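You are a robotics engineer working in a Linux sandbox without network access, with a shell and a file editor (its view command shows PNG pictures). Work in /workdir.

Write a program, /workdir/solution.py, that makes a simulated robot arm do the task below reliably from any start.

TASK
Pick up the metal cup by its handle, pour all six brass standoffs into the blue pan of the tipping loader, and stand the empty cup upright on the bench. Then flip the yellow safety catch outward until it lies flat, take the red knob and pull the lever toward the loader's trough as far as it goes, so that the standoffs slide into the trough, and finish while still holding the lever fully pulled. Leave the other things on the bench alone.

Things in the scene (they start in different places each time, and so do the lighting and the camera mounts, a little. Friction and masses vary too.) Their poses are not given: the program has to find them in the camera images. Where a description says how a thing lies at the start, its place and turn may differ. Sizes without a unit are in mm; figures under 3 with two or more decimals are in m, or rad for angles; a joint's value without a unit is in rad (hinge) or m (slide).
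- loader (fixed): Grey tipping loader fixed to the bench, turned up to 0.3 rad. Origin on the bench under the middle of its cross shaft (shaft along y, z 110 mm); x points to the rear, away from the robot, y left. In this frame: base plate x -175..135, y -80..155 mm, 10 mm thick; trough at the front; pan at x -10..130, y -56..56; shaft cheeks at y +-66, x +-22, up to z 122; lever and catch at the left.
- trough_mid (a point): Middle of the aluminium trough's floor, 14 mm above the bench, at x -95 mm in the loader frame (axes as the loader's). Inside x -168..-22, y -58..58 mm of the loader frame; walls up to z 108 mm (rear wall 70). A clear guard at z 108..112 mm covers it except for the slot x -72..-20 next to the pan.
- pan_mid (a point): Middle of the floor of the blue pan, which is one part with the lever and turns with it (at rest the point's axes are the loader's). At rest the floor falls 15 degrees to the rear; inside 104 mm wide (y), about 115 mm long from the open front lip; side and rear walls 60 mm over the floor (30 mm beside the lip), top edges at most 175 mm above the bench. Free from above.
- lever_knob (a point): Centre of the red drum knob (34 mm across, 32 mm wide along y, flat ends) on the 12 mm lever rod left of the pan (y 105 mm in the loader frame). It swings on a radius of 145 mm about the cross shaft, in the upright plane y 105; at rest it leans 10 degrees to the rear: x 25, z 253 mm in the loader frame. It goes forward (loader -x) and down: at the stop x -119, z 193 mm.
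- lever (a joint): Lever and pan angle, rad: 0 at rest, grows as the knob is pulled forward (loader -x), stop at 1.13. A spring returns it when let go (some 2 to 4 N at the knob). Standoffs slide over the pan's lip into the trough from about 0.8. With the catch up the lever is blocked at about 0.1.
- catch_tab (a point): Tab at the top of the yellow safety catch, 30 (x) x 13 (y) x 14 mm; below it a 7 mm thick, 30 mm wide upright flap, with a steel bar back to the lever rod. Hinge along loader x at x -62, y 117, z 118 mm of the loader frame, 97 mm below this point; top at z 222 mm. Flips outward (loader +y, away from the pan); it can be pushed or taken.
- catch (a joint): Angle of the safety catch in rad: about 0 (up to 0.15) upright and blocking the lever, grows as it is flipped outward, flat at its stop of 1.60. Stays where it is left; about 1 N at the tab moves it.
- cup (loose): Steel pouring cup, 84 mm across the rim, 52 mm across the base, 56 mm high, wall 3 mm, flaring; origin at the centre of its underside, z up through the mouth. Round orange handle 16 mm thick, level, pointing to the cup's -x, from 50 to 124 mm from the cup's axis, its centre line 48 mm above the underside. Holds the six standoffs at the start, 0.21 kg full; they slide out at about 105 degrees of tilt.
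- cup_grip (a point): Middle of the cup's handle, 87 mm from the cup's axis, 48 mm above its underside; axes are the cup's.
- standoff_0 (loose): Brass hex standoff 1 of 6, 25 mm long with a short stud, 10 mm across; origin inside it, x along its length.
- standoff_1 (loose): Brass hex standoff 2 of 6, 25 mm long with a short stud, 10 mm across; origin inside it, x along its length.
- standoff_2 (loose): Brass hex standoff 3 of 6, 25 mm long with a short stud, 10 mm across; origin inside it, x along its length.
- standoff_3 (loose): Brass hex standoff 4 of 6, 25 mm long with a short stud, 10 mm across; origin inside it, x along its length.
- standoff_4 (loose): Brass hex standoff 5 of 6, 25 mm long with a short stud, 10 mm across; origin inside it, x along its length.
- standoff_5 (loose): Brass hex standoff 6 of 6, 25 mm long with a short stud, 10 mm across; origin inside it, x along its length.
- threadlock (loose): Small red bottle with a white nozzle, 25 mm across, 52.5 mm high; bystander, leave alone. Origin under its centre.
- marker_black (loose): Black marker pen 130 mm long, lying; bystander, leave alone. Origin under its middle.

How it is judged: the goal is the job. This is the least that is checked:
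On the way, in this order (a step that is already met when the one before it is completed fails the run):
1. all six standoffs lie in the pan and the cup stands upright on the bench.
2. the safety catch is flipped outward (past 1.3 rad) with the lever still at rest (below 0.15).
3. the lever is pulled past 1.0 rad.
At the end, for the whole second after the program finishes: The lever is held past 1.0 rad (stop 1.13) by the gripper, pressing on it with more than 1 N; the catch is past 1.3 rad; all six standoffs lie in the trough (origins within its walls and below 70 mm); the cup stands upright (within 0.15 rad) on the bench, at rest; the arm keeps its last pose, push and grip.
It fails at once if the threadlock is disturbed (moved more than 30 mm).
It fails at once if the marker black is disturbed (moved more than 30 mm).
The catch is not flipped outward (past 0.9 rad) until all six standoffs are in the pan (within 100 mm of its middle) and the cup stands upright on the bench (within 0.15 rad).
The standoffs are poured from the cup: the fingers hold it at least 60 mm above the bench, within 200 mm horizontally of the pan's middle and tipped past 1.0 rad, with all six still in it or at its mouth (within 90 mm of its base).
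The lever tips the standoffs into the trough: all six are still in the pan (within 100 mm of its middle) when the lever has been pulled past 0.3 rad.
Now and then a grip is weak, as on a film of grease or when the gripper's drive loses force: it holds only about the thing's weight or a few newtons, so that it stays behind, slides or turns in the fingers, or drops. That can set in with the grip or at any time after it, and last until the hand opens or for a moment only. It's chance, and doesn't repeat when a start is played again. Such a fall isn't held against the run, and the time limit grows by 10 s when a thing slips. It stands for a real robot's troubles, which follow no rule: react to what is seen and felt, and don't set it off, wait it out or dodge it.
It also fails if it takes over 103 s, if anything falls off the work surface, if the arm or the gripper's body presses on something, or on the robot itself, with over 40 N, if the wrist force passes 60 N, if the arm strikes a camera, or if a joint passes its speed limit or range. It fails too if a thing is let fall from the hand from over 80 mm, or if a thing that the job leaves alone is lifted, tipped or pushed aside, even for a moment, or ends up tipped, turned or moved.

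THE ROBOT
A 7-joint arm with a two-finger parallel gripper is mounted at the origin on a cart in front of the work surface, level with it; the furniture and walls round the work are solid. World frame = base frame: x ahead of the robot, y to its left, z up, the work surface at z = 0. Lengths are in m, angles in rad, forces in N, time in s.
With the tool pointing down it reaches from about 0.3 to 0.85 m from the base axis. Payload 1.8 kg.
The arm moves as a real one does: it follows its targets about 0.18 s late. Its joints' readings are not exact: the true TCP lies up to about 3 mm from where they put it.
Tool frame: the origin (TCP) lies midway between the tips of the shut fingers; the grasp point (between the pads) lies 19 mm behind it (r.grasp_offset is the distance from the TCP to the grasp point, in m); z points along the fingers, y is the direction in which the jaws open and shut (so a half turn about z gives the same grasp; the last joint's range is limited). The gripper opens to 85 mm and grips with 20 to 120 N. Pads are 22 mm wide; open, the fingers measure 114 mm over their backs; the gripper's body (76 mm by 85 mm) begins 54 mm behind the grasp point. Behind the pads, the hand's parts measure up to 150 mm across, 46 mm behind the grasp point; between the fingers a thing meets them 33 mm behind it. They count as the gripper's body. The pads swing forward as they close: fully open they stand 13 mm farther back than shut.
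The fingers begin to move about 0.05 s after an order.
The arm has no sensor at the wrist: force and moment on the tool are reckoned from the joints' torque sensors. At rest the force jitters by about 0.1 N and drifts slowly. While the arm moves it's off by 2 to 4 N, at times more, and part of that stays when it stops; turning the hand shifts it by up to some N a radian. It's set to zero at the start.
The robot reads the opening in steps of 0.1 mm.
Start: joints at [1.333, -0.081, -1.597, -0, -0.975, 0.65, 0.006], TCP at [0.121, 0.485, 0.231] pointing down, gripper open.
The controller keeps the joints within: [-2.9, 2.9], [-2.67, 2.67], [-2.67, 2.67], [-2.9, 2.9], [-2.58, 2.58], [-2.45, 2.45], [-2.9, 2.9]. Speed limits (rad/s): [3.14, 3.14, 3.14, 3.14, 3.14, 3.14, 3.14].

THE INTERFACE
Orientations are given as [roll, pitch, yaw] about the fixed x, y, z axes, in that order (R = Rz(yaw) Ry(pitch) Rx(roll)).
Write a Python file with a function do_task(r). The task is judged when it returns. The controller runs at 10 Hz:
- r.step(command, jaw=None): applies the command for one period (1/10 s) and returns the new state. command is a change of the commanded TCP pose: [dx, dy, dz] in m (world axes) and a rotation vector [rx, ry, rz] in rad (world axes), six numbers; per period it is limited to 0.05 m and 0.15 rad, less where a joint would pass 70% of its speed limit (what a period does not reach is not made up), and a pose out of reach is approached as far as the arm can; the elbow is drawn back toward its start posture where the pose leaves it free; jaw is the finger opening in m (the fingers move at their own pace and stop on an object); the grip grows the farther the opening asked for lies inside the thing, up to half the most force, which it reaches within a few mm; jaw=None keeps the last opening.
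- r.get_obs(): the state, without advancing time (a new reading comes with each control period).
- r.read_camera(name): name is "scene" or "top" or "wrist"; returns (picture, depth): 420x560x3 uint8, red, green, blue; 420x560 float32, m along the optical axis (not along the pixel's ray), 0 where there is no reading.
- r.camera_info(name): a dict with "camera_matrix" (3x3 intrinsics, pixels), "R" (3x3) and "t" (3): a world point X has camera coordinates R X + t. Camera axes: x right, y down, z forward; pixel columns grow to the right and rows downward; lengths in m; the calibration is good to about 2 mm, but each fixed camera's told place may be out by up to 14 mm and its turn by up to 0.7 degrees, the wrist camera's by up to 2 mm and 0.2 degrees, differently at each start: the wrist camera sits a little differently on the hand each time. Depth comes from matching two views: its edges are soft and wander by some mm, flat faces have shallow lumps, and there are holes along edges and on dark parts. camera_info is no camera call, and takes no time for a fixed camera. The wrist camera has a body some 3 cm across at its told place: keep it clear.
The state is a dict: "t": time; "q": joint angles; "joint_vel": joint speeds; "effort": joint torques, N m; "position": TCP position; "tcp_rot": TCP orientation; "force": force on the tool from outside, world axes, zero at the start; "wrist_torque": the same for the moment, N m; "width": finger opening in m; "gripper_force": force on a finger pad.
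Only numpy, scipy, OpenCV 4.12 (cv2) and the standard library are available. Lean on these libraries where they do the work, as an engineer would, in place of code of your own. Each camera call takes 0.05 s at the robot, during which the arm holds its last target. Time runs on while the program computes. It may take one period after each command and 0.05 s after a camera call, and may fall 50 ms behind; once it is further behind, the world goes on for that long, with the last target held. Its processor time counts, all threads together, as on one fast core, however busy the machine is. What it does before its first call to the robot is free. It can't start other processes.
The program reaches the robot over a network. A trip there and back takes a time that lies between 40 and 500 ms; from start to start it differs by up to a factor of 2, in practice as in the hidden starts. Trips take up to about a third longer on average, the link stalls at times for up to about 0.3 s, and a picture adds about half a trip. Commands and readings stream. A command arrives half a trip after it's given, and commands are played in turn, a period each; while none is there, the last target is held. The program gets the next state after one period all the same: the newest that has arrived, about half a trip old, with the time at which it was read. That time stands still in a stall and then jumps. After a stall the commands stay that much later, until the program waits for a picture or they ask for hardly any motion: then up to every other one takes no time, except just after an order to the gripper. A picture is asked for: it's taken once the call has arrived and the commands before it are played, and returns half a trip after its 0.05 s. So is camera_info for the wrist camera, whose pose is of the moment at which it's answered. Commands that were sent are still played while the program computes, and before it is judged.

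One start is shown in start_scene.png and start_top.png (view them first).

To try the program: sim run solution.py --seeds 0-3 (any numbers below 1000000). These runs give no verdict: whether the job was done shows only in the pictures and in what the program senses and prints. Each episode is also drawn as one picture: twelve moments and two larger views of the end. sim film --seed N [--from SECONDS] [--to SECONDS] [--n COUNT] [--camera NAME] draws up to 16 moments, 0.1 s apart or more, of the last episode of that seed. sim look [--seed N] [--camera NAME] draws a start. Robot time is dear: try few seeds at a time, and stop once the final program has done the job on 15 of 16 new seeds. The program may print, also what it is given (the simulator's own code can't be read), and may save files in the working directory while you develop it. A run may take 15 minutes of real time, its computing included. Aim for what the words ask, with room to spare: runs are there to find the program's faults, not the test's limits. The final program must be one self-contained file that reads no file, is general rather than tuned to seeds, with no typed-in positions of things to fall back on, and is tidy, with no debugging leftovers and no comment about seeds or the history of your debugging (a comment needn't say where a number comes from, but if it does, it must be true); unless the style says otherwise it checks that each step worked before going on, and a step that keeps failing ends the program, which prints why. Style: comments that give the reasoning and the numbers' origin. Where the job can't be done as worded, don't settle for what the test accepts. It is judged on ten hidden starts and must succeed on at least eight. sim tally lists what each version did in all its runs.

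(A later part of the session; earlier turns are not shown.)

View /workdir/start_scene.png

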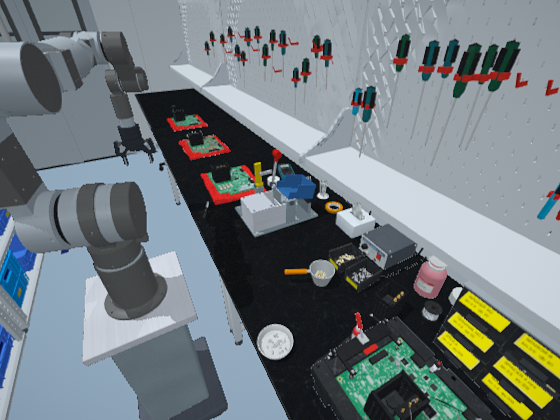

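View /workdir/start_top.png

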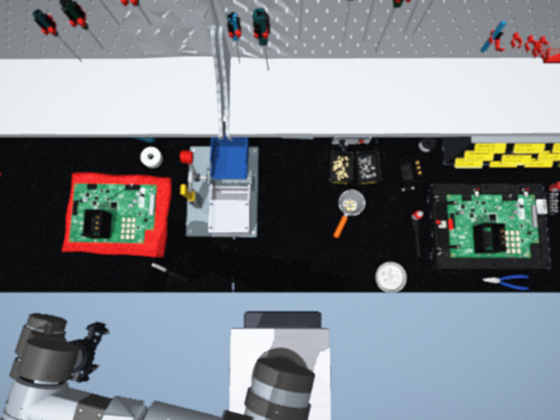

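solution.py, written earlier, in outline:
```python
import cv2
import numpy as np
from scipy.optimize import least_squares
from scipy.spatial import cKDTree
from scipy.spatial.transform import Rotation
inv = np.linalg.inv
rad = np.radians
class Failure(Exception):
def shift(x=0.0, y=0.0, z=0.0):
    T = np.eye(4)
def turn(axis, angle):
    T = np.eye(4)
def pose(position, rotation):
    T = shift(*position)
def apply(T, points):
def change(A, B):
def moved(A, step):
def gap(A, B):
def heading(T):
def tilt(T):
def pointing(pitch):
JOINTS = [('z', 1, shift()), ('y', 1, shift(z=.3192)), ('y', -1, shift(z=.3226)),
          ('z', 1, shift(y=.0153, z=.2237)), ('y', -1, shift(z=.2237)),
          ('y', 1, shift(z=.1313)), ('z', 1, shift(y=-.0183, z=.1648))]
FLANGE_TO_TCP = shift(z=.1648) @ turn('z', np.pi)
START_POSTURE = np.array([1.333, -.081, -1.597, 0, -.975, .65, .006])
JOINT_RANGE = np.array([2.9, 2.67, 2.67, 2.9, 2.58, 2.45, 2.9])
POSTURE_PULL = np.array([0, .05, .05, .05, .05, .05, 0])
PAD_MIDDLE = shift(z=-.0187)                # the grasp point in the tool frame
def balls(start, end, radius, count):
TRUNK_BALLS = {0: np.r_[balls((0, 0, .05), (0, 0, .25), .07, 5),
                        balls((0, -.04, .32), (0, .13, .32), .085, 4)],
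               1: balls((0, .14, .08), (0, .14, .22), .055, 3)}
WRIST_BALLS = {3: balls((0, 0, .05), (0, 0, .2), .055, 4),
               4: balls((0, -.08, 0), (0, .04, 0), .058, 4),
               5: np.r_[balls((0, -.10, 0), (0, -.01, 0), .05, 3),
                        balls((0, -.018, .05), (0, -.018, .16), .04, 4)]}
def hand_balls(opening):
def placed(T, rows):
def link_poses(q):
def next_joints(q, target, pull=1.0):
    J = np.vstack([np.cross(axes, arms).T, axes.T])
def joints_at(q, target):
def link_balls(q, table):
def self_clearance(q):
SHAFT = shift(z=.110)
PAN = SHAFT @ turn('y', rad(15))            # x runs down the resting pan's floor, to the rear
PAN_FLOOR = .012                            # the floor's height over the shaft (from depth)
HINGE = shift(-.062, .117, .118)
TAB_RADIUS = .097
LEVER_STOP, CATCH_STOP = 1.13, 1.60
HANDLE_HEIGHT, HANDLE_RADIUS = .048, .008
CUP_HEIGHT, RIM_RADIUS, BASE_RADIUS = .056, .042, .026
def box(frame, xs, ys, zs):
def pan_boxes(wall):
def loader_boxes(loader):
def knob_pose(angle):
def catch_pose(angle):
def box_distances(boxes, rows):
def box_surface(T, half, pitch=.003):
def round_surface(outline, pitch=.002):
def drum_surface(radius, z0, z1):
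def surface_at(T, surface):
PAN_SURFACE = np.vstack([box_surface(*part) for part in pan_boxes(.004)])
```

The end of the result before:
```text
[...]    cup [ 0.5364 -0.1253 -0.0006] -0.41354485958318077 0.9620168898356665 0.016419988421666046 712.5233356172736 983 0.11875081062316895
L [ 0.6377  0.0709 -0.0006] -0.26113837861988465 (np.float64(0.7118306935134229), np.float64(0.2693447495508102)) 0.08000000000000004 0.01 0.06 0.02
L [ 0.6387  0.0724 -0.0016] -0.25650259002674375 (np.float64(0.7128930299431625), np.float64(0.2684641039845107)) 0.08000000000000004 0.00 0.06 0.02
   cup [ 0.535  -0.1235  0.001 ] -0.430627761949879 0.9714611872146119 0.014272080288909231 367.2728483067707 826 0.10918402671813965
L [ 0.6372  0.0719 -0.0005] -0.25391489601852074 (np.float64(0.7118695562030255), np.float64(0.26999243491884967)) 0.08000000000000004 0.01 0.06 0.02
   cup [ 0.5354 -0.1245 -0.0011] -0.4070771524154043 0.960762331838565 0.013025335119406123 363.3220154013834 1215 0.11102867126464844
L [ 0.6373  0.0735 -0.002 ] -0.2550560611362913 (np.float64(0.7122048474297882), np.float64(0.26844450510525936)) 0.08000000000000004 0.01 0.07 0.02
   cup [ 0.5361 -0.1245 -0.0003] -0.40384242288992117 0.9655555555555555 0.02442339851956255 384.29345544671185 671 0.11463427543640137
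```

```bash
cd /workdir; sim run dev/t.py --seeds 5-6 --film
```

```text
seed 5: ran (50.74 s, 0.73 s of it while the program computed)
  peaks (forces smoothed over 0.04 s; joint_speed as a share of its limit): {'wrist_N': 13.2, 'joint_speed': 0.41}
  printed:
      3.5 s  loader [0.6504 0.1264 0.0014] -0.047345574320527446 shelf 0.70994422136289 0.27134372633140985 catch 0.08000000000000004
      6.1 s  cup [ 0.4812 -0.2497  0.0004] 0.31584953121200166
      6.1 s  room 0.008237389627359086 b [ 0.0349 -0.6153 -0.7875]
     11.3 s  in hand 0.96 (np.float64(0.0023630407177252927), np.float64(0.021492195939487414)) brass 127 w 0.014006 f 58.60174834728241
     14.6 s  in hand 0.98 (np.float64(0.0008961865840132062), np.float64(0.010839864126321288)) brass 506 w 0.014006 f 58.638514280319214
     19.5 s  in hand 0.99 (np.float64(0.003988881823731115), np.float64(0.044662243983358545)) brass 0 w 0.014006 f 60.474185943603516
     25.3 s  in hand 0.99 (np.float64(0.003831285862801545), np.float64(0.04551311165790515)) brass 0 w 0.014006 f 60.329707860946655
     29.6 s  cup [ 0.4807 -0.2509  0.001 ] 0.3182867726693846
     32.6 s  pan brass 684.9295283150954
     37.5 s  force [ 0.9376 -2.5964  2.5279] (np.float64(0.0008544594527142797), np.float64(0.0004275541557647462))
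     39.3 s  catch 1.6000000000000003
     39.3 s  knob 1.0 [-0.0002 -0.0028  0.0001]
     41.7 s  w 0.031141 60.14984607696533
     45.5 s  force [-1.1652 -6.4056  9.428 ] (np.float64(0.0032558532155370318), np.float64(0.008425010575046694)) 71.512051820755
     46.7 s  force [-0.7316 -7.3035 10.2584] (np.float64(0.0034493682277413514), np.float64(0.00816477402606503)) 71.60762429237366
     47.9 s  force [ 0.1388 -5.7171 10.7819] (np.float64(0.0037417140601545876), np.float64(0.008157878343700482)) 71.68752193450928
     49.1 s  force [-1.5563 -7.5867 12.524 ] (np.float64(0.004126338389658778), np.float64(0.00824068399634977)) 71.82453274726868
    /workdir/dev/logs/224844592.pkl
seed 6: ran (7.18 s, 0.1 s of it while the program computed)
  peaks (forces smoothed over 0.04 s; joint_speed as a share of its limit): {'wrist_N': 1.73, 'joint_speed': 0.41}
  printed:
    Traceback (most recent call last):
      File "/workdir/dev/t.py", line 795, in do_task
        try: _do(W())
             ~~~^^^^^
      File "/workdir/dev/t.py", line 774, in do_task
        job.pour()
        ~~~~~~~~^^
      File "/workdir/dev/t.py", line 695, in pour
        self.report(f'cup {cup[:3,3]} {heading(cup)}')
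                           ~~~^^^^^^
    TypeError: 'NoneType' object is not subscriptable
      3.3 s  loader [0.4764 0.1673 0.0019] -0.09061323115575662 shelf 0.7048147446932954 0.2647937813991954 catch 0.04000000000000001
    Traceback (most recent call last):
      File "/workdir/dev/t.py", line 795, in do_task
        try: _do(W())
             ~~~^^^^^
      File "/workdir/dev/t.py", line 774, in do_task
        job.pour()
        ~~~~~~~~^^
      File "/workdir/dev/t.py", line 695, in pour
        self.report(f'cup {cup[:3,3]} {heading(cup)}')
                           ~~~^^^^^^
    TypeError: 'NoneType' object is not subscriptable
    
    /workdir/dev/logs/224773596.pkl
seed 5 drawn, picture: /workdir/pics/film_6_5.png
seed 6 drawn, picture: /workdir/pics/film_6_6.png
2 run
```

View /workdir/pics/film_6_5.png

```bash
cd /workdir/dev; cat > sh.py <<'E'
import sys,pickle,cv2,numpy as np
ims=[]
for f in sys.argv[1:]:
    f,*sel=f.split(':')
    log,views=pickle.load(open(f'logs/{f}.pkl','rb'))
    for i,(a,o) in enumerate(views):
        if sel and str(i) not in sel[0].split(','):continue
        im=a[0][...,::-1].copy();cv2.putText(im,'%s #%d %.1fs'%(f[-4:],i,o['t']),(5,410),0,.6,(0,255,0),2);ims.append(im)
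n=4 if len(ims)>6 else 3 if len(ims)>2 else len(ims)
while len(ims)%n:ims.append(ims[0]*0)
cv2.imwrite('d.png',np.vstack([np.hstack(ims[i:i+n]) for i in range(0,len(ims),n)]))
E
python3 sh.py 224844592:1,2,3,4,5,6,7,8,9,10 224773596:0,2
```

View /workdir/dev/d.png

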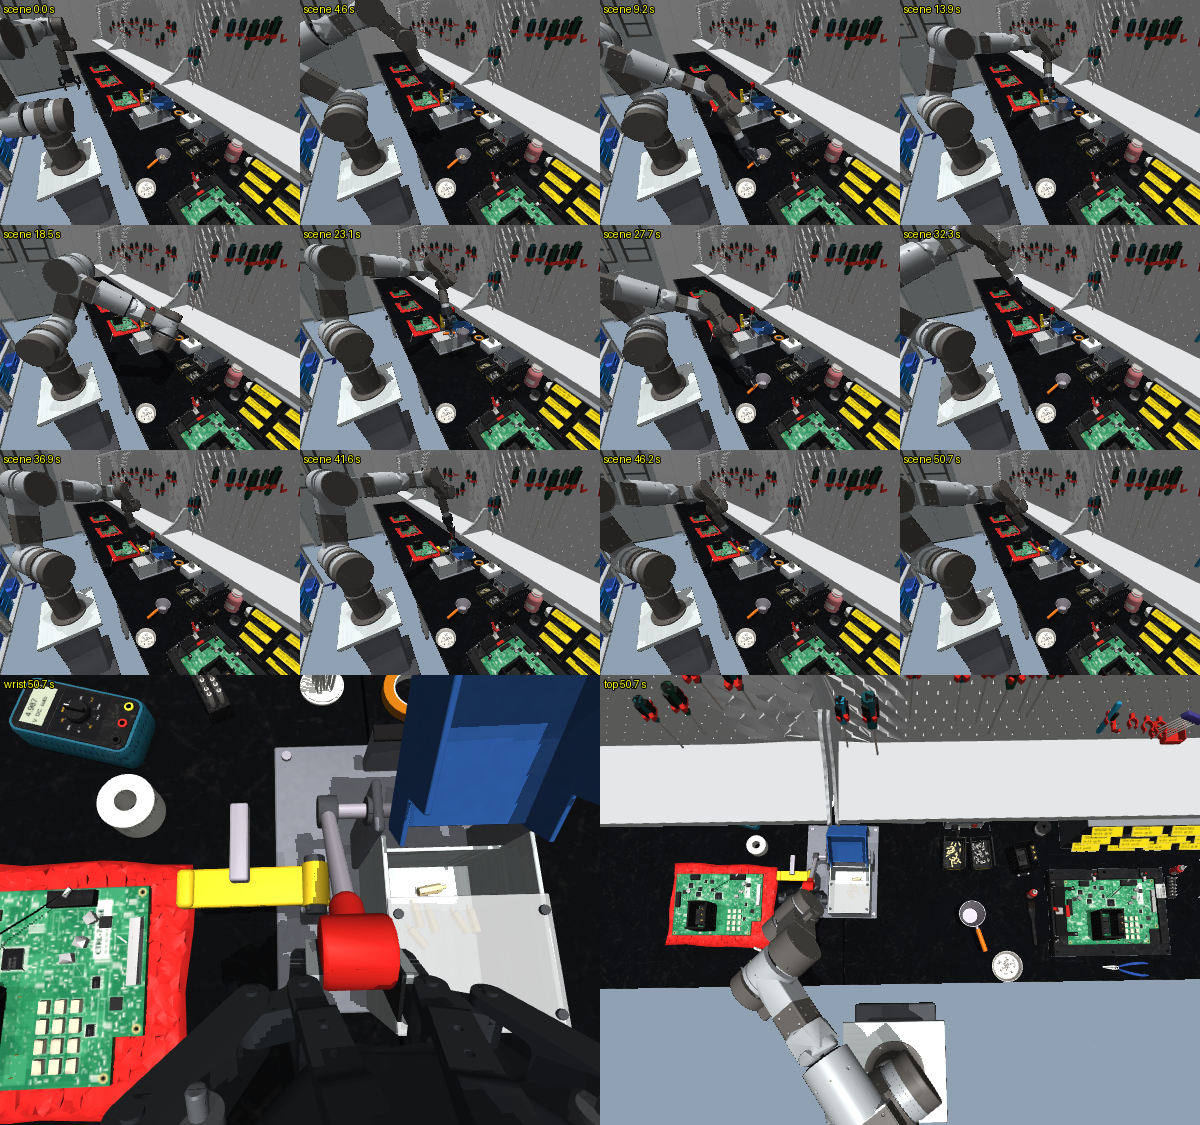

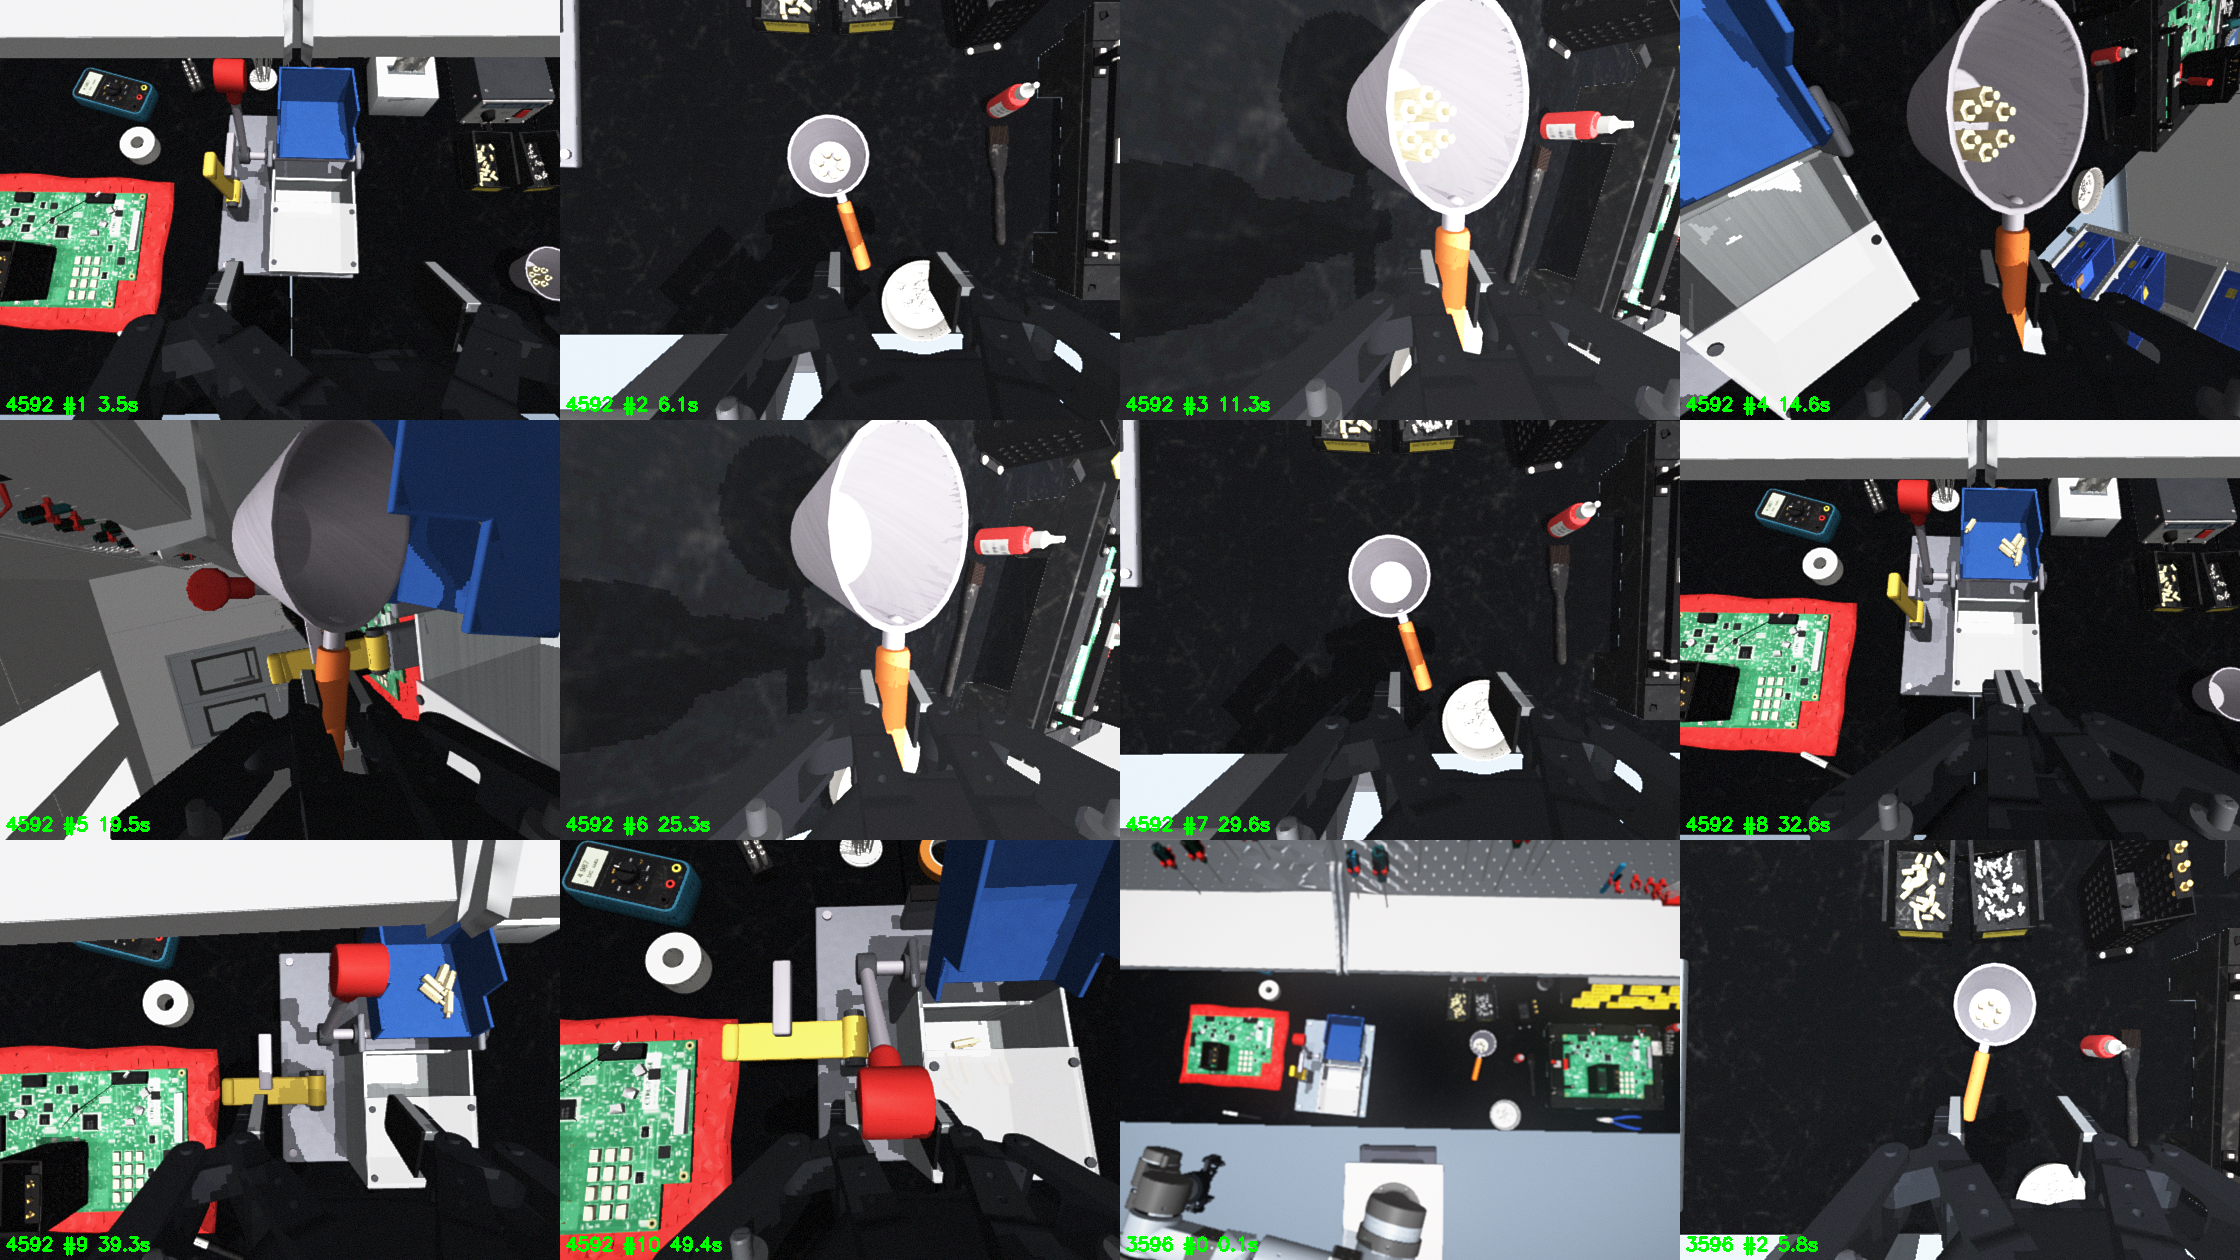

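```bash
cd /workdir/dev; cat > tr.py <<'E'
import sys,pickle,numpy as np
np.set_printoptions(precision=2,suppress=True,linewidth=200)
log,views=pickle.load(open(f'logs/{sys.argv[1]}.pkl','rb'))
a,b=float(sys.argv[2]),float(sys.argv[3]);n=int(sys.argv[4]) if len(sys.argv)>4 else 1
for o,c,j in [l for l in log if a<=l[0]['t']<=b][::n]:
    print('%.2f'%o['t'],(o['position']*1000).round(1),'F',o['force'].round(1),'M',o['wrist_torque'],'w %.1f gf %.1f'%(o['width']*1000,o['gripper_force']),j,'cmd %.1f %.3f'%(np.linalg.norm(c[:3])*1000,np.linalg.norm(c[3:])))
E
python3 tr.py 224844592 8.5 22 2;python3 tr.py 224844592 36 46 2; python3 -c "
import sys;sys.path.insert(0,'..')
from solution import *
import pickle
for f,i,uv in (('224773596',2,(297,245)),('224844592',2,(293,235)),('224844592',6,(333,300)),('224844592',10,(220,200))):
    v=View(*pickle.load(open(f'logs/{f}.pkl','rb'))[1][i][0]);print(v.hsv[uv[1],uv[0]-8:uv[0]+9:2].tolist())
v=View(*pickle.load(open(f'logs/224844592.pkl','rb'))[1][10][0]);o=pickle.load(open(f'logs/224844592.pkl','rb'))[1][10][1]
T=pose(o['position'],Rotation.from_euler('xyz',o['tcp_rot']).as_matrix())
L=shift(.6504,.1264,.0014)@turn('z',-.0473)
k,s=fit([(KNOB_SURFACE,v.cloud(v.colour('red')&v.near(T[:3,3],.04),500))],L@knob_pose(1.13),v.eye,[0,1,2]);print(s,(inv(T)@k)[:3,3],(inv(L)@k)[:3,3],knob_pose(1.13)[:3,3])
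"; cd ..; sim film --seed 5 --from 16.5 --to 19.5 --n 12 --camera wrist
```

```text
8.56 [ 404.7 -264.9   67.3] F [2.9 1.8 0.1] M [ 0.96 -0.8   0.13] w 46.0 gf 0.0 None cmd 8.3 0.000
8.76 [ 407.3 -274.2   48.4] F [0.7 1.6 0.4] M [ 0.99  0.1  -0.12] w 46.0 gf 0.0 None cmd 2.8 0.000
8.96 [ 406.8 -281.8   34.8] F [1.4 1.1 0.1] M [ 0.84 -0.25  0.  ] w 46.0 gf 0.0 None cmd 0.0 0.000
9.17 [ 410.1 -284.4   33.5] F [0.9 1.5 0.1] M [ 0.97 -0.09 -0.06] w 46.0 gf 0.0 None cmd 0.0 0.000
9.28 [ 410.9 -284.7   33.8] F [0.7 1.3 0. ] M [ 0.91 -0.06 -0.06] w 46.0 gf 0.0 0 cmd 0.0 0.000
9.53 [ 411.7 -284.7   33.9] F [ 0.2  0.4 -0.3] M [ 0.63  0.06 -0.02] w 20.3 gf 0.0 0 cmd 0.0 0.000
9.76 [ 411.7 -284.6   33.7] F [-0.1  1.7  0.1] M [ 0.95  0.01 -0.  ] w 14.2 gf 58.4 0 cmd 0.0 0.000
9.96 [ 412.2 -284.5   33.7] F [ 0.3  1.5 -1.2] M [ 0.96  0.03 -0.  ] w 15.8 gf 5.0 0 cmd 0.0 0.000
10.15 [ 411.7 -284.8   33.7] F [ 1.7  1.7 -2.5] M [ 1.12 -0.47  0.13] w 15.8 gf 4.8 None cmd 1.3 0.000
10.36 [ 411.  -285.4   34. ] F [ 2.1  1.7 -2.5] M [ 1.11 -0.6   0.18] w 15.8 gf 4.8 None cmd 3.8 0.000
10.56 [ 409.1 -286.3   36.4] F [ 1.4  0.8 -4.6] M [ 1.13 -0.38  0.07] w 14.0 gf 58.4 None cmd 3.7 0.000
10.75 [ 411.2 -285.9   45.3] F [ 0.5  0.6 -4.3] M [1.01 0.07 0.  ] w 14.0 gf 58.4 None cmd 1.3 0.000
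10.95 [ 410.9 -285.9   51.7] F [ 1.9  0.7 -4.9] M [ 1.08 -0.5   0.14] w 14.0 gf 58.5 None cmd 0.0 0.000
11.40 [ 411.1 -285.    53.6] F [ 2.2  0.5 -5.7] M [ 1.1  -0.68  0.16] w 14.0 gf 58.6 None cmd 5.3 0.002
11.61 [ 410.2 -284.9   55.2] F [ 2.4  1.2 -4.8] M [ 1.24 -0.62  0.1 ] w 14.0 gf 58.6 None cmd 15.9 0.006
11.80 [ 409.6 -284.9   70.8] F [ 0.6  1.1 -5.9] M [ 1.36 -0.1  -0.04] w 14.0 gf 58.6 None cmd 18.8 0.026
12.00 [ 410.8 -281.7  104.7] F [ 0.9 -0.9 -4. ] M [ 0.75 -0.23  0.07] w 14.0 gf 58.6 None cmd 21.2 0.038
12.18 [ 419.9 -262.2  131.2] F [ 1.4 -0.8 -4.6] M [ 0.78 -0.43  0.13] w 14.0 gf 58.6 None cmd 21.2 0.038
12.40 [ 434.7 -226.6  157.4] F [ 1.7 -1.3 -4.3] M [ 0.44 -0.51  0.22] w 14.0 gf 58.6 None cmd 21.2 0.038
12.59 [ 447.8 -195.   179.1] F [ 1.2 -1.  -2.7] M [ 0.39 -0.2   0.16] w 14.0 gf 58.6 None cmd 20.7 0.042
12.80 [ 463. -160.  201.] F [ 1.1 -2.4 -2.3] M [-0.03 -0.29  0.29] w 14.0 gf 58.7 None cmd 21.2 0.043
13.00 [ 478.7 -123.5  208.2] F [ 0.7 -1.9 -4.3] M [ 0.2  -0.44  0.24] w 14.0 gf 58.6 None cmd 21.2 0.043
13.19 [494.7 -87.6 210.4] F [ 2.7 -0.6 -3.8] M [ 0.56 -1.07  0.2 ] w 14.0 gf 58.6 None cmd 21.2 0.043
13.39 [513.2 -49.4 212.1] F [ 1.3 -2.  -3.1] M [ 0.06 -0.62  0.3 ] w 14.0 gf 58.6 None cmd 21.2 0.043
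13.59 [531.7 -11.2 213.6] F [ 3.3 -1.5 -2.7] M [ 0.17 -1.35  0.29] w 14.0 gf 58.6 None cmd 10.6 0.022
13.80 [548.1  22.4 213.9] F [ 3.2 -0.9 -3.5] M [ 0.32 -1.35  0.22] w 14.0 gf 58.6 None cmd 0.0 0.000
14.00 [555.5  38.  214. ] F [ 3.3 -0.9 -1.8] M [ 0.29 -1.19  0.2 ] w 14.0 gf 58.7 None cmd 0.0 0.000
14.20 [557.   40.6 214.9] F [ 2.5 -1.5 -3.7] M [ 0.2  -1.22  0.2 ] w 14.0 gf 58.6 None cmd 0.0 0.000
14.65 [557.6  41.2 214.5] F [ 2.1 -1.  -4.1] M [ 0.39 -1.14  0.13] w 14.0 gf 58.6 None cmd 1.7 0.019
14.85 [556.5  43.5 213.1] F [ 3.  -1.2 -1.2] M [ 0.38 -1.04  0.12] w 14.0 gf 58.6 None cmd 5.2 0.058
15.06 [560.2  50.8 216.6] F [ 2.7 -1.  -4.1] M [ 0.2  -1.25  0.11] w 14.0 gf 58.6 None cmd 6.9 0.077
15.24 [561.3  59.5 219.3] F [ 2.7 -1.8 -3.5] M [-0.13 -1.24  0.05] w 14.0 gf 58.6 None cmd 6.0 0.077
15.46 [563.3  70.8 223.8] F [ 2.  -2.6 -3.2] M [-0.62 -0.88  0.01] w 14.0 gf 58.6 None cmd 5.9 0.077
15.66 [564.3  80.2 225.6] F [ 3.6 -4.2 -2.6] M [-1.16 -1.28 -0.21] w 14.0 gf 58.6 None cmd 6.0 0.077
15.85 [566.8  90.  226.2] F [ 2.8 -3.  -2.4] M [-0.9  -0.87 -0.29] w 14.0 gf 58.5 None cmd 5.3 0.077
16.05 [569.5 100.4 224.2] F [ 2.1 -4.4 -2. ] M [-1.32 -0.55 -0.2 ] w 14.0 gf 58.5 None cmd 8.9 0.077
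16.26 [572.8 110.8 221.4] F [ 1.9 -4.7 -0.9] M [-1.14 -0.36 -0.32] w 14.0 gf 58.5 None cmd 8.8 0.077
16.43 [578.  121.2 215.9] F [ 3.6 -4.9 -1.5] M [-1.11 -0.53 -0.79] w 14.0 gf 58.5 None cmd 5.3 0.077
16.64 [586.9 134.8 209.9] F [ 2.5 -4.  -0.2] M [-0.61 -0.14 -0.68] w 14.0 gf 58.6 None cmd 3.8 0.058
16.85 [596.2 142.6 206.4] F [ 1.1 -3.8 -1.9] M [-1.05  0.09 -0.27] w 14.0 gf 58.6 None cmd 1.3 0.019
17.06 [606.3 144.8 204.6] F [-0.3 -5.5 -3.2] M [-1.54  0.24  0.41] w 14.0 gf 58.6 None cmd 0.6 0.017
17.25 [607.3 147.9 204.6] F [ 2.4 -4.2 -2.8] M [-1.43  0.07 -0.72] w 14.0 gf 58.7 None cmd 1.2 0.035
17.44 [606.  148.7 202.4] F [ 2.3 -5.3 -2. ] M [-1.16  0.15 -0.68] w 14.0 gf 58.6 None cmd 1.2 0.035
17.65 [604.9 147.  199.6] F [ 2.7 -4.3 -2.2] M [-0.99  0.21 -0.93] w 14.0 gf 58.6 None cmd 1.4 0.035
17.85 [604.4 145.  197.7] F [ 3.1 -4.2 -3.1] M [-1.32  0.25 -1.02] w 14.0 gf 58.7 None cmd 1.4 0.035
18.03 [604.  143.3 196.1] F [ 2.2 -4.  -1.5] M [-0.77  0.41 -0.66] w 14.0 gf 58.7 None cmd 1.6 0.035
18.26 [604.2 141.4 194.2] F [ 3.3 -4.  -2.9] M [-1.2   0.41 -1.02] w 14.0 gf 59.9 None cmd 1.6 0.035
18.43 [604.  141.1 191.7] F [ 2.6 -4.1 -2.1] M [-0.77  0.45 -0.82] w 14.0 gf 60.3 None cmd 1.7 0.035
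18.65 [609.  138.2 192.7] F [-0.1 -4.9 -2.6] M [-0.96  0.18  0.2 ] w 14.0 gf 60.5 None cmd 1.3 0.026
18.85 [611.9 136.3 191.6] F [ 1.7 -4.7 -2.9] M [-0.9  0.4 -0.4] w 14.0 gf 60.5 None cmd 0.4 0.009
19.05 [613.9 134.9 190.6] F [ 0.3 -4.8 -2.4] M [-0.6   0.28  0.09] w 14.0 gf 60.5 None cmd 0.0 0.000
19.26 [614.8 134.4 191. ] F [ 0.3 -3.9 -1.8] M [-0.54  0.26  0.06] w 14.0 gf 60.5 None cmd 0.0 0.000
19.76 [614.5 134.4 191.4] F [ 3.1 -5.1 -2.1] M [-0.47  0.69 -0.85] w 14.0 gf 60.5 None cmd 2.2 0.044
19.93 [615.1 133.  190.5] F [ 1.8 -5.6 -3.8] M [-0.77  0.44 -0.34] w 14.0 gf 60.5 None cmd 4.2 0.089
20.15 [609.1 136.2 195.1] F [ 3.5 -5.1 -4.1] M [-1.31  0.54 -1.07] w 14.0 gf 60.5 None cmd 3.6 0.089
20.34 [603.9 141.4 198.7] F [ 2.3 -7.2 -4.1] M [-1.51  0.22 -0.53] w 14.0 gf 60.4 None cmd 3.0 0.089
20.56 [598.3 148.9 198.8] F [ 3.6 -5.1 -2.6] M [-1.28  0.11 -1.19] w 14.0 gf 60.5 None cmd 5.9 0.089
20.75 [593.4 148.8 200.5] F [ 4.2 -4.1 -2.2] M [-1.31 -0.17 -1.33] w 14.0 gf 60.5 None cmd 8.4 0.089
20.95 [583.2 142.3 200.1] F [ 4.  -3.2 -2.4] M [-1.35 -0.43 -1.3 ] w 14.0 gf 60.5 None cmd 10.4 0.089
21.15 [577.  128.9 206.8] F [ 3.7 -2.3 -2.1] M [-1.13 -0.63 -1.08] w 14.0 gf 60.4 None cmd 6.1 0.089
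21.36 [569.6 113.7 215.2] F [ 4.2 -1.6 -2.8] M [-0.95 -0.93 -0.99] w 14.0 gf 60.4 None cmd 6.8 0.089
21.56 [565.8 101.2 221.9] F [ 4.1 -1.3 -1.3] M [-0.52 -1.2  -0.96] w 14.0 gf 60.3 None cmd 6.8 0.089
21.75 [562.   88.7 223.4] F [ 3.7 -0.2 -1.5] M [-0.02 -1.21 -0.7 ] w 14.0 gf 60.3 None cmd 6.9 0.089
21.95 [559.3  75.3 221.5] F [ 3.9 -1.3 -1.2] M [-0.16 -1.35 -0.4 ] w 14.0 gf 60.2 None cmd 8.1 0.089
36.07 [596.2 299.9 187.8] F [ 2.9 -2.8  2. ] M [-0.52 -0.69 -0.42] w -0.0 gf 0.2 None cmd 6.8 0.000
36.27 [596.4 309.8 177.9] F [ 0.9 -1.9  1.3] M [-0.36 -0.11 -0.15] w -0.0 gf 0.2 None cmd 6.7 0.000
36.48 [597.1 318.2 167.3] F [ 2.3 -2.7  1.4] M [-0.58 -0.57 -0.38] w -0.0 gf 0.2 None cmd 6.8 0.000
36.67 [598.4 325.2 157.4] F [ 1.5 -2.9  2. ] M [-0.57 -0.29 -0.23] w -0.0 gf 0.2 None cmd 6.8 0.000
36.86 [600.4 331.4 148. ] F [ 0.8 -3.   1.7] M [-0.75 -0.04 -0.08] w -0.0 gf 0.2 None cmd 3.4 0.000
37.07 [598.8 333.5 133.4] F [ 2.5 -0.3  2.5] M [ 0.34 -0.56 -0.38] w 0.0 gf 0.2 None cmd 0.0 0.000
37.19 [598.4 334.  128.4] F [ 2.  -2.8  2.5] M [-0.45 -0.4  -0.24] w 0.0 gf 0.2 None cmd 0.0 0.000
37.47 [598.3 334.6 125.7] F [ 0.9 -2.6  2.5] M [-0.44 -0.08 -0.12] w 0.0 gf 0.2 None cmd 0.0 0.000
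37.67 [598.2 334.6 125.4] F [ 1.6 -2.8  2.3] M [-0.51 -0.3  -0.22] w 0.0 gf 0.2 0.062 cmd 12.9 0.000
37.87 [598.2 334.7 125.3] F [ 2.1 -2.3  2.1] M [-0.4  -0.38 -0.26] w 18.3 gf 0.0 0.062 cmd 24.6 0.011
38.05 [596.  332.1 140.2] F [ 1.  -1.5 -2. ] M [-0.6  -0.23 -0.17] w 45.7 gf 0.0 0.062 cmd 25.8 0.020
38.27 [597.4 326.2 190.6] F [ 0.9 -1.5 -2.1] M [-0.74 -0.2  -0.2 ] w 62.0 gf 0.0 0.062 cmd 19.4 0.015
38.48 [599.5 299.8 240.2] F [ 1.6 -1.3 -0.5] M [-0.4  -0.33 -0.32] w 62.0 gf 0.0 0.062 cmd 6.5 0.005
38.67 [599.  277.3 272.9] F [ 0.3 -0.4 -0.4] M [-0.23  0.08 -0.09] w 62.0 gf 0.0 None cmd 0.0 0.000
38.87 [597.  263.4 281.4] F [ 1.9 -0.4 -0.4] M [-0.13 -0.41 -0.37] w 62.0 gf 0.0 None cmd 0.0 0.000
39.04 [596.4 259.9 280.5] F [ 1.3  0.6 -0.2] M [ 0.23 -0.17 -0.23] w 62.0 gf 0.0 None cmd 0.0 0.000
39.51 [596.5 258.5 281.4] F [ 1.4  0.6 -0.4] M [ 0.07 -0.2  -0.24] w 62.0 gf 0.0 None cmd 12.8 0.008
39.70 [602.4 251.8 280.8] F [-1.2 -0.6  0.9] M [0.02 0.38 0.01] w 62.0 gf 0.0 None cmd 19.3 0.013
39.90 [631.  242.4 281.8] F [-0.7 -1.1 -0.3] M [-0.41  0.45  0.1 ] w 62.0 gf 0.0 None cmd 6.4 0.004
40.11 [658.  230.7 280.8] F [ 1.8 -0.8  0.9] M [ 0.03 -0.14 -0.19] w 62.0 gf 0.0 None cmd 4.5 0.000
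40.30 [667.2 229.7 280.1] F [-0.5 -0.8  0.6] M [-0.17  0.39  0.1 ] w 62.0 gf 0.0 None cmd 9.0 0.000
40.48 [671.4 230.3 273.4] F [-0.2 -2.7  1.1] M [-0.68  0.21  0.01] w 62.0 gf 0.0 None cmd 6.7 0.000
40.70 [677.3 230.2 256.4] F [ 0.9 -0.9  2.5] M [ 0.19 -0.02 -0.16] w 62.0 gf 0.0 None cmd 2.2 0.000
40.91 [680.3 229.7 244.4] F [-0.5 -1.7  1.9] M [-0.16  0.42  0.11] w 62.0 gf 0.0 None cmd 0.0 0.000
41.11 [681.4 229.7 242. ] F [ 1.5 -1.5  2.8] M [ 0.04 -0.23 -0.25] w 62.0 gf 0.0 None cmd 0.0 0.000
41.28 [681.5 229.7 241.6] F [ 1.9 -1.1  2.7] M [ 0.15 -0.37 -0.33] w 62.0 gf 0.0 0.028 cmd 0.0 0.000
41.50 [681.5 229.7 241.3] F [-1.  -1.7 10.2] M [-0.06 -0.59  0.04] w 31.4 gf 34.5 0.028 cmd 0.0 0.000
41.70 [681.5 229.7 241.4] F [ 1.2 -1.7  1.6] M [-0.25 -0.34 -0.  ] w 31.1 gf 60.1 0.028 cmd 0.0 0.000
41.89 [681.5 229.6 241.4] F [ 1.1 -1.9  2.3] M [-0.27 -0.31  0.12] w 31.1 gf 60.4 None cmd 3.0 0.003
42.10 [681.6 229.6 241.3] F [-0.6 -1.7 12.4] M [-0.72 -0.05  0.34] w 31.1 gf 61.9 None cmd 6.0 0.006
42.31 [678.1 229.8 242. ] F [ 6.3 -3.3  4. ] M [-1.7 -1.5  0.2] w 31.1 gf 61.3 None cmd 6.0 0.006
42.48 [669.  230.1 242.9] F [ 8.1 -3.8  0.1] M [-1.02 -2.23  0.24] w 31.1 gf 61.2 None cmd 6.0 0.006
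42.70 [655.9 230.4 243.1] F [ 9.4 -4.2  0.9] M [-1.26 -2.47 -0.06] w 31.1 gf 61.3 None cmd 6.0 0.006
42.89 [645.  230.7 242.4] F [10.6 -6.  -0.2] M [-1.61 -2.19 -0.  ] w 31.1 gf 60.7 None cmd 6.0 0.006
43.10 [632.4 231.1 240.5] F [ 8.5 -6.1  1.7] M [-1.63 -2.45 -0.16] w 31.1 gf 60.9 None cmd 6.0 0.006
43.29 [621.3 231.4 237.9] F [ 8.9 -6.   1.1] M [-1.39 -2.46 -0.06] w 31.1 gf 60.1 None cmd 6.0 0.006
43.49 [610.  231.7 234.4] F [ 9.5 -7.9  3.6] M [-1.6  -2.33 -0.32] w 31.1 gf 60.3 None cmd 6.0 0.006
43.70 [598.5 232.  229.6] F [ 9.5 -8.   5. ] M [-1.53 -2.5  -0.43] w 31.1 gf 60.0 None cmd 6.0 0.006
43.89 [588.4 232.3 224.5] F [ 7.2 -8.3  6.9] M [-1.43 -2.32 -0.49] w 31.1 gf 60.2 None cmd 6.0 0.006
44.09 [578.2 232.7 218.2] F [ 7.8 -9.4  5.7] M [-1.84 -2.57 -0.8 ] w 31.1 gf 60.1 None cmd 6.0 0.006
44.29 [568.4 232.9 211. ] F [ 6.2 -9.6  9.2] M [-1.92 -2.11 -0.74] w 31.1 gf 60.5 None cmd 6.0 0.006
44.49 [559.1 233.1 202.8] F [ 1.4 -9.9 11.3] M [-1.63 -1.78 -0.51] w 31.1 gf 61.2 None cmd 4.5 0.005
44.69 [548.3 233.4 191.8] F [-1.3 -8.6  9.6] M [-1.39 -1.2  -0.67] w 31.0 gf 70.8 None cmd 1.5 0.002
44.90 [542.6 233.5 184.8] F [-1.  -7.5  7.3] M [-1.26 -0.46 -0.4 ] w 31.0 gf 71.1 None cmd 0.0 0.000
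45.09 [541.1 233.5 182.9] F [-1.8 -6.8  8.9] M [-0.75 -0.43 -0.21] w 31.0 gf 71.5 None cmd 0.0 0.000
45.30 [540.9 233.5 182.6] F [-1.1 -6.3  9.5] M [-0.58 -0.75 -0.33] w 31.0 gf 71.5 None cmd 0.0 0.000
45.50 [540.9 233.5 182.6] F [-1.2 -6.4  9.4] M [-0.61 -0.71 -0.3 ] w 31.0 gf 71.5 None cmd 0.0 0.000
45.71 [540.9 233.5 182.6] F [-1.  -6.4  9.3] M [-0.68 -0.74 -0.33] w 31.0 gf 71.5 None cmd 0.4 0.000
45.88 [540.8 233.6 182.5] F [-0.6 -6.1  9.8] M [-0.49 -0.94 -0.36] w 31.0 gf 71.6 None cmd 0.4 0.000
[[21, 149, 255], [25, 125, 255], [28, 108, 255], [29, 102, 255], [27, 117, 255], [25, 130, 255], [19, 157, 255], [5, 136, 62], [125, 49, 31]]
[[6, 119, 45], [10, 200, 189], [10, 191, 220], [11, 182, 234], [12, 176, 241], [11, 187, 234], [10, 193, 225], [10, 193, 204], [9, 172, 107]]
[[14, 170, 253], [14, 168, 253], [15, 165, 254], [16, 161, 254], [17, 156, 254], [17, 158, 255], [17, 153, 255], [17, 158, 255], [17, 158, 255]]
[[30, 132, 247], [30, 132, 247], [30, 133, 247], [30, 129, 247], [30, 131, 247], [30, 126, 248], [30, 130, 248], [30, 130, 247], [30, 129, 248]]
0.8765957446808511 [ 0.01285787 -0.00321146 -0.01831243] [-0.11271619  0.105       0.20138744] [-0.1184046   0.105       0.19369798]
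picture: /workdir/pics/part_0_5.png
```

View /workdir/pics/part_0_5.png

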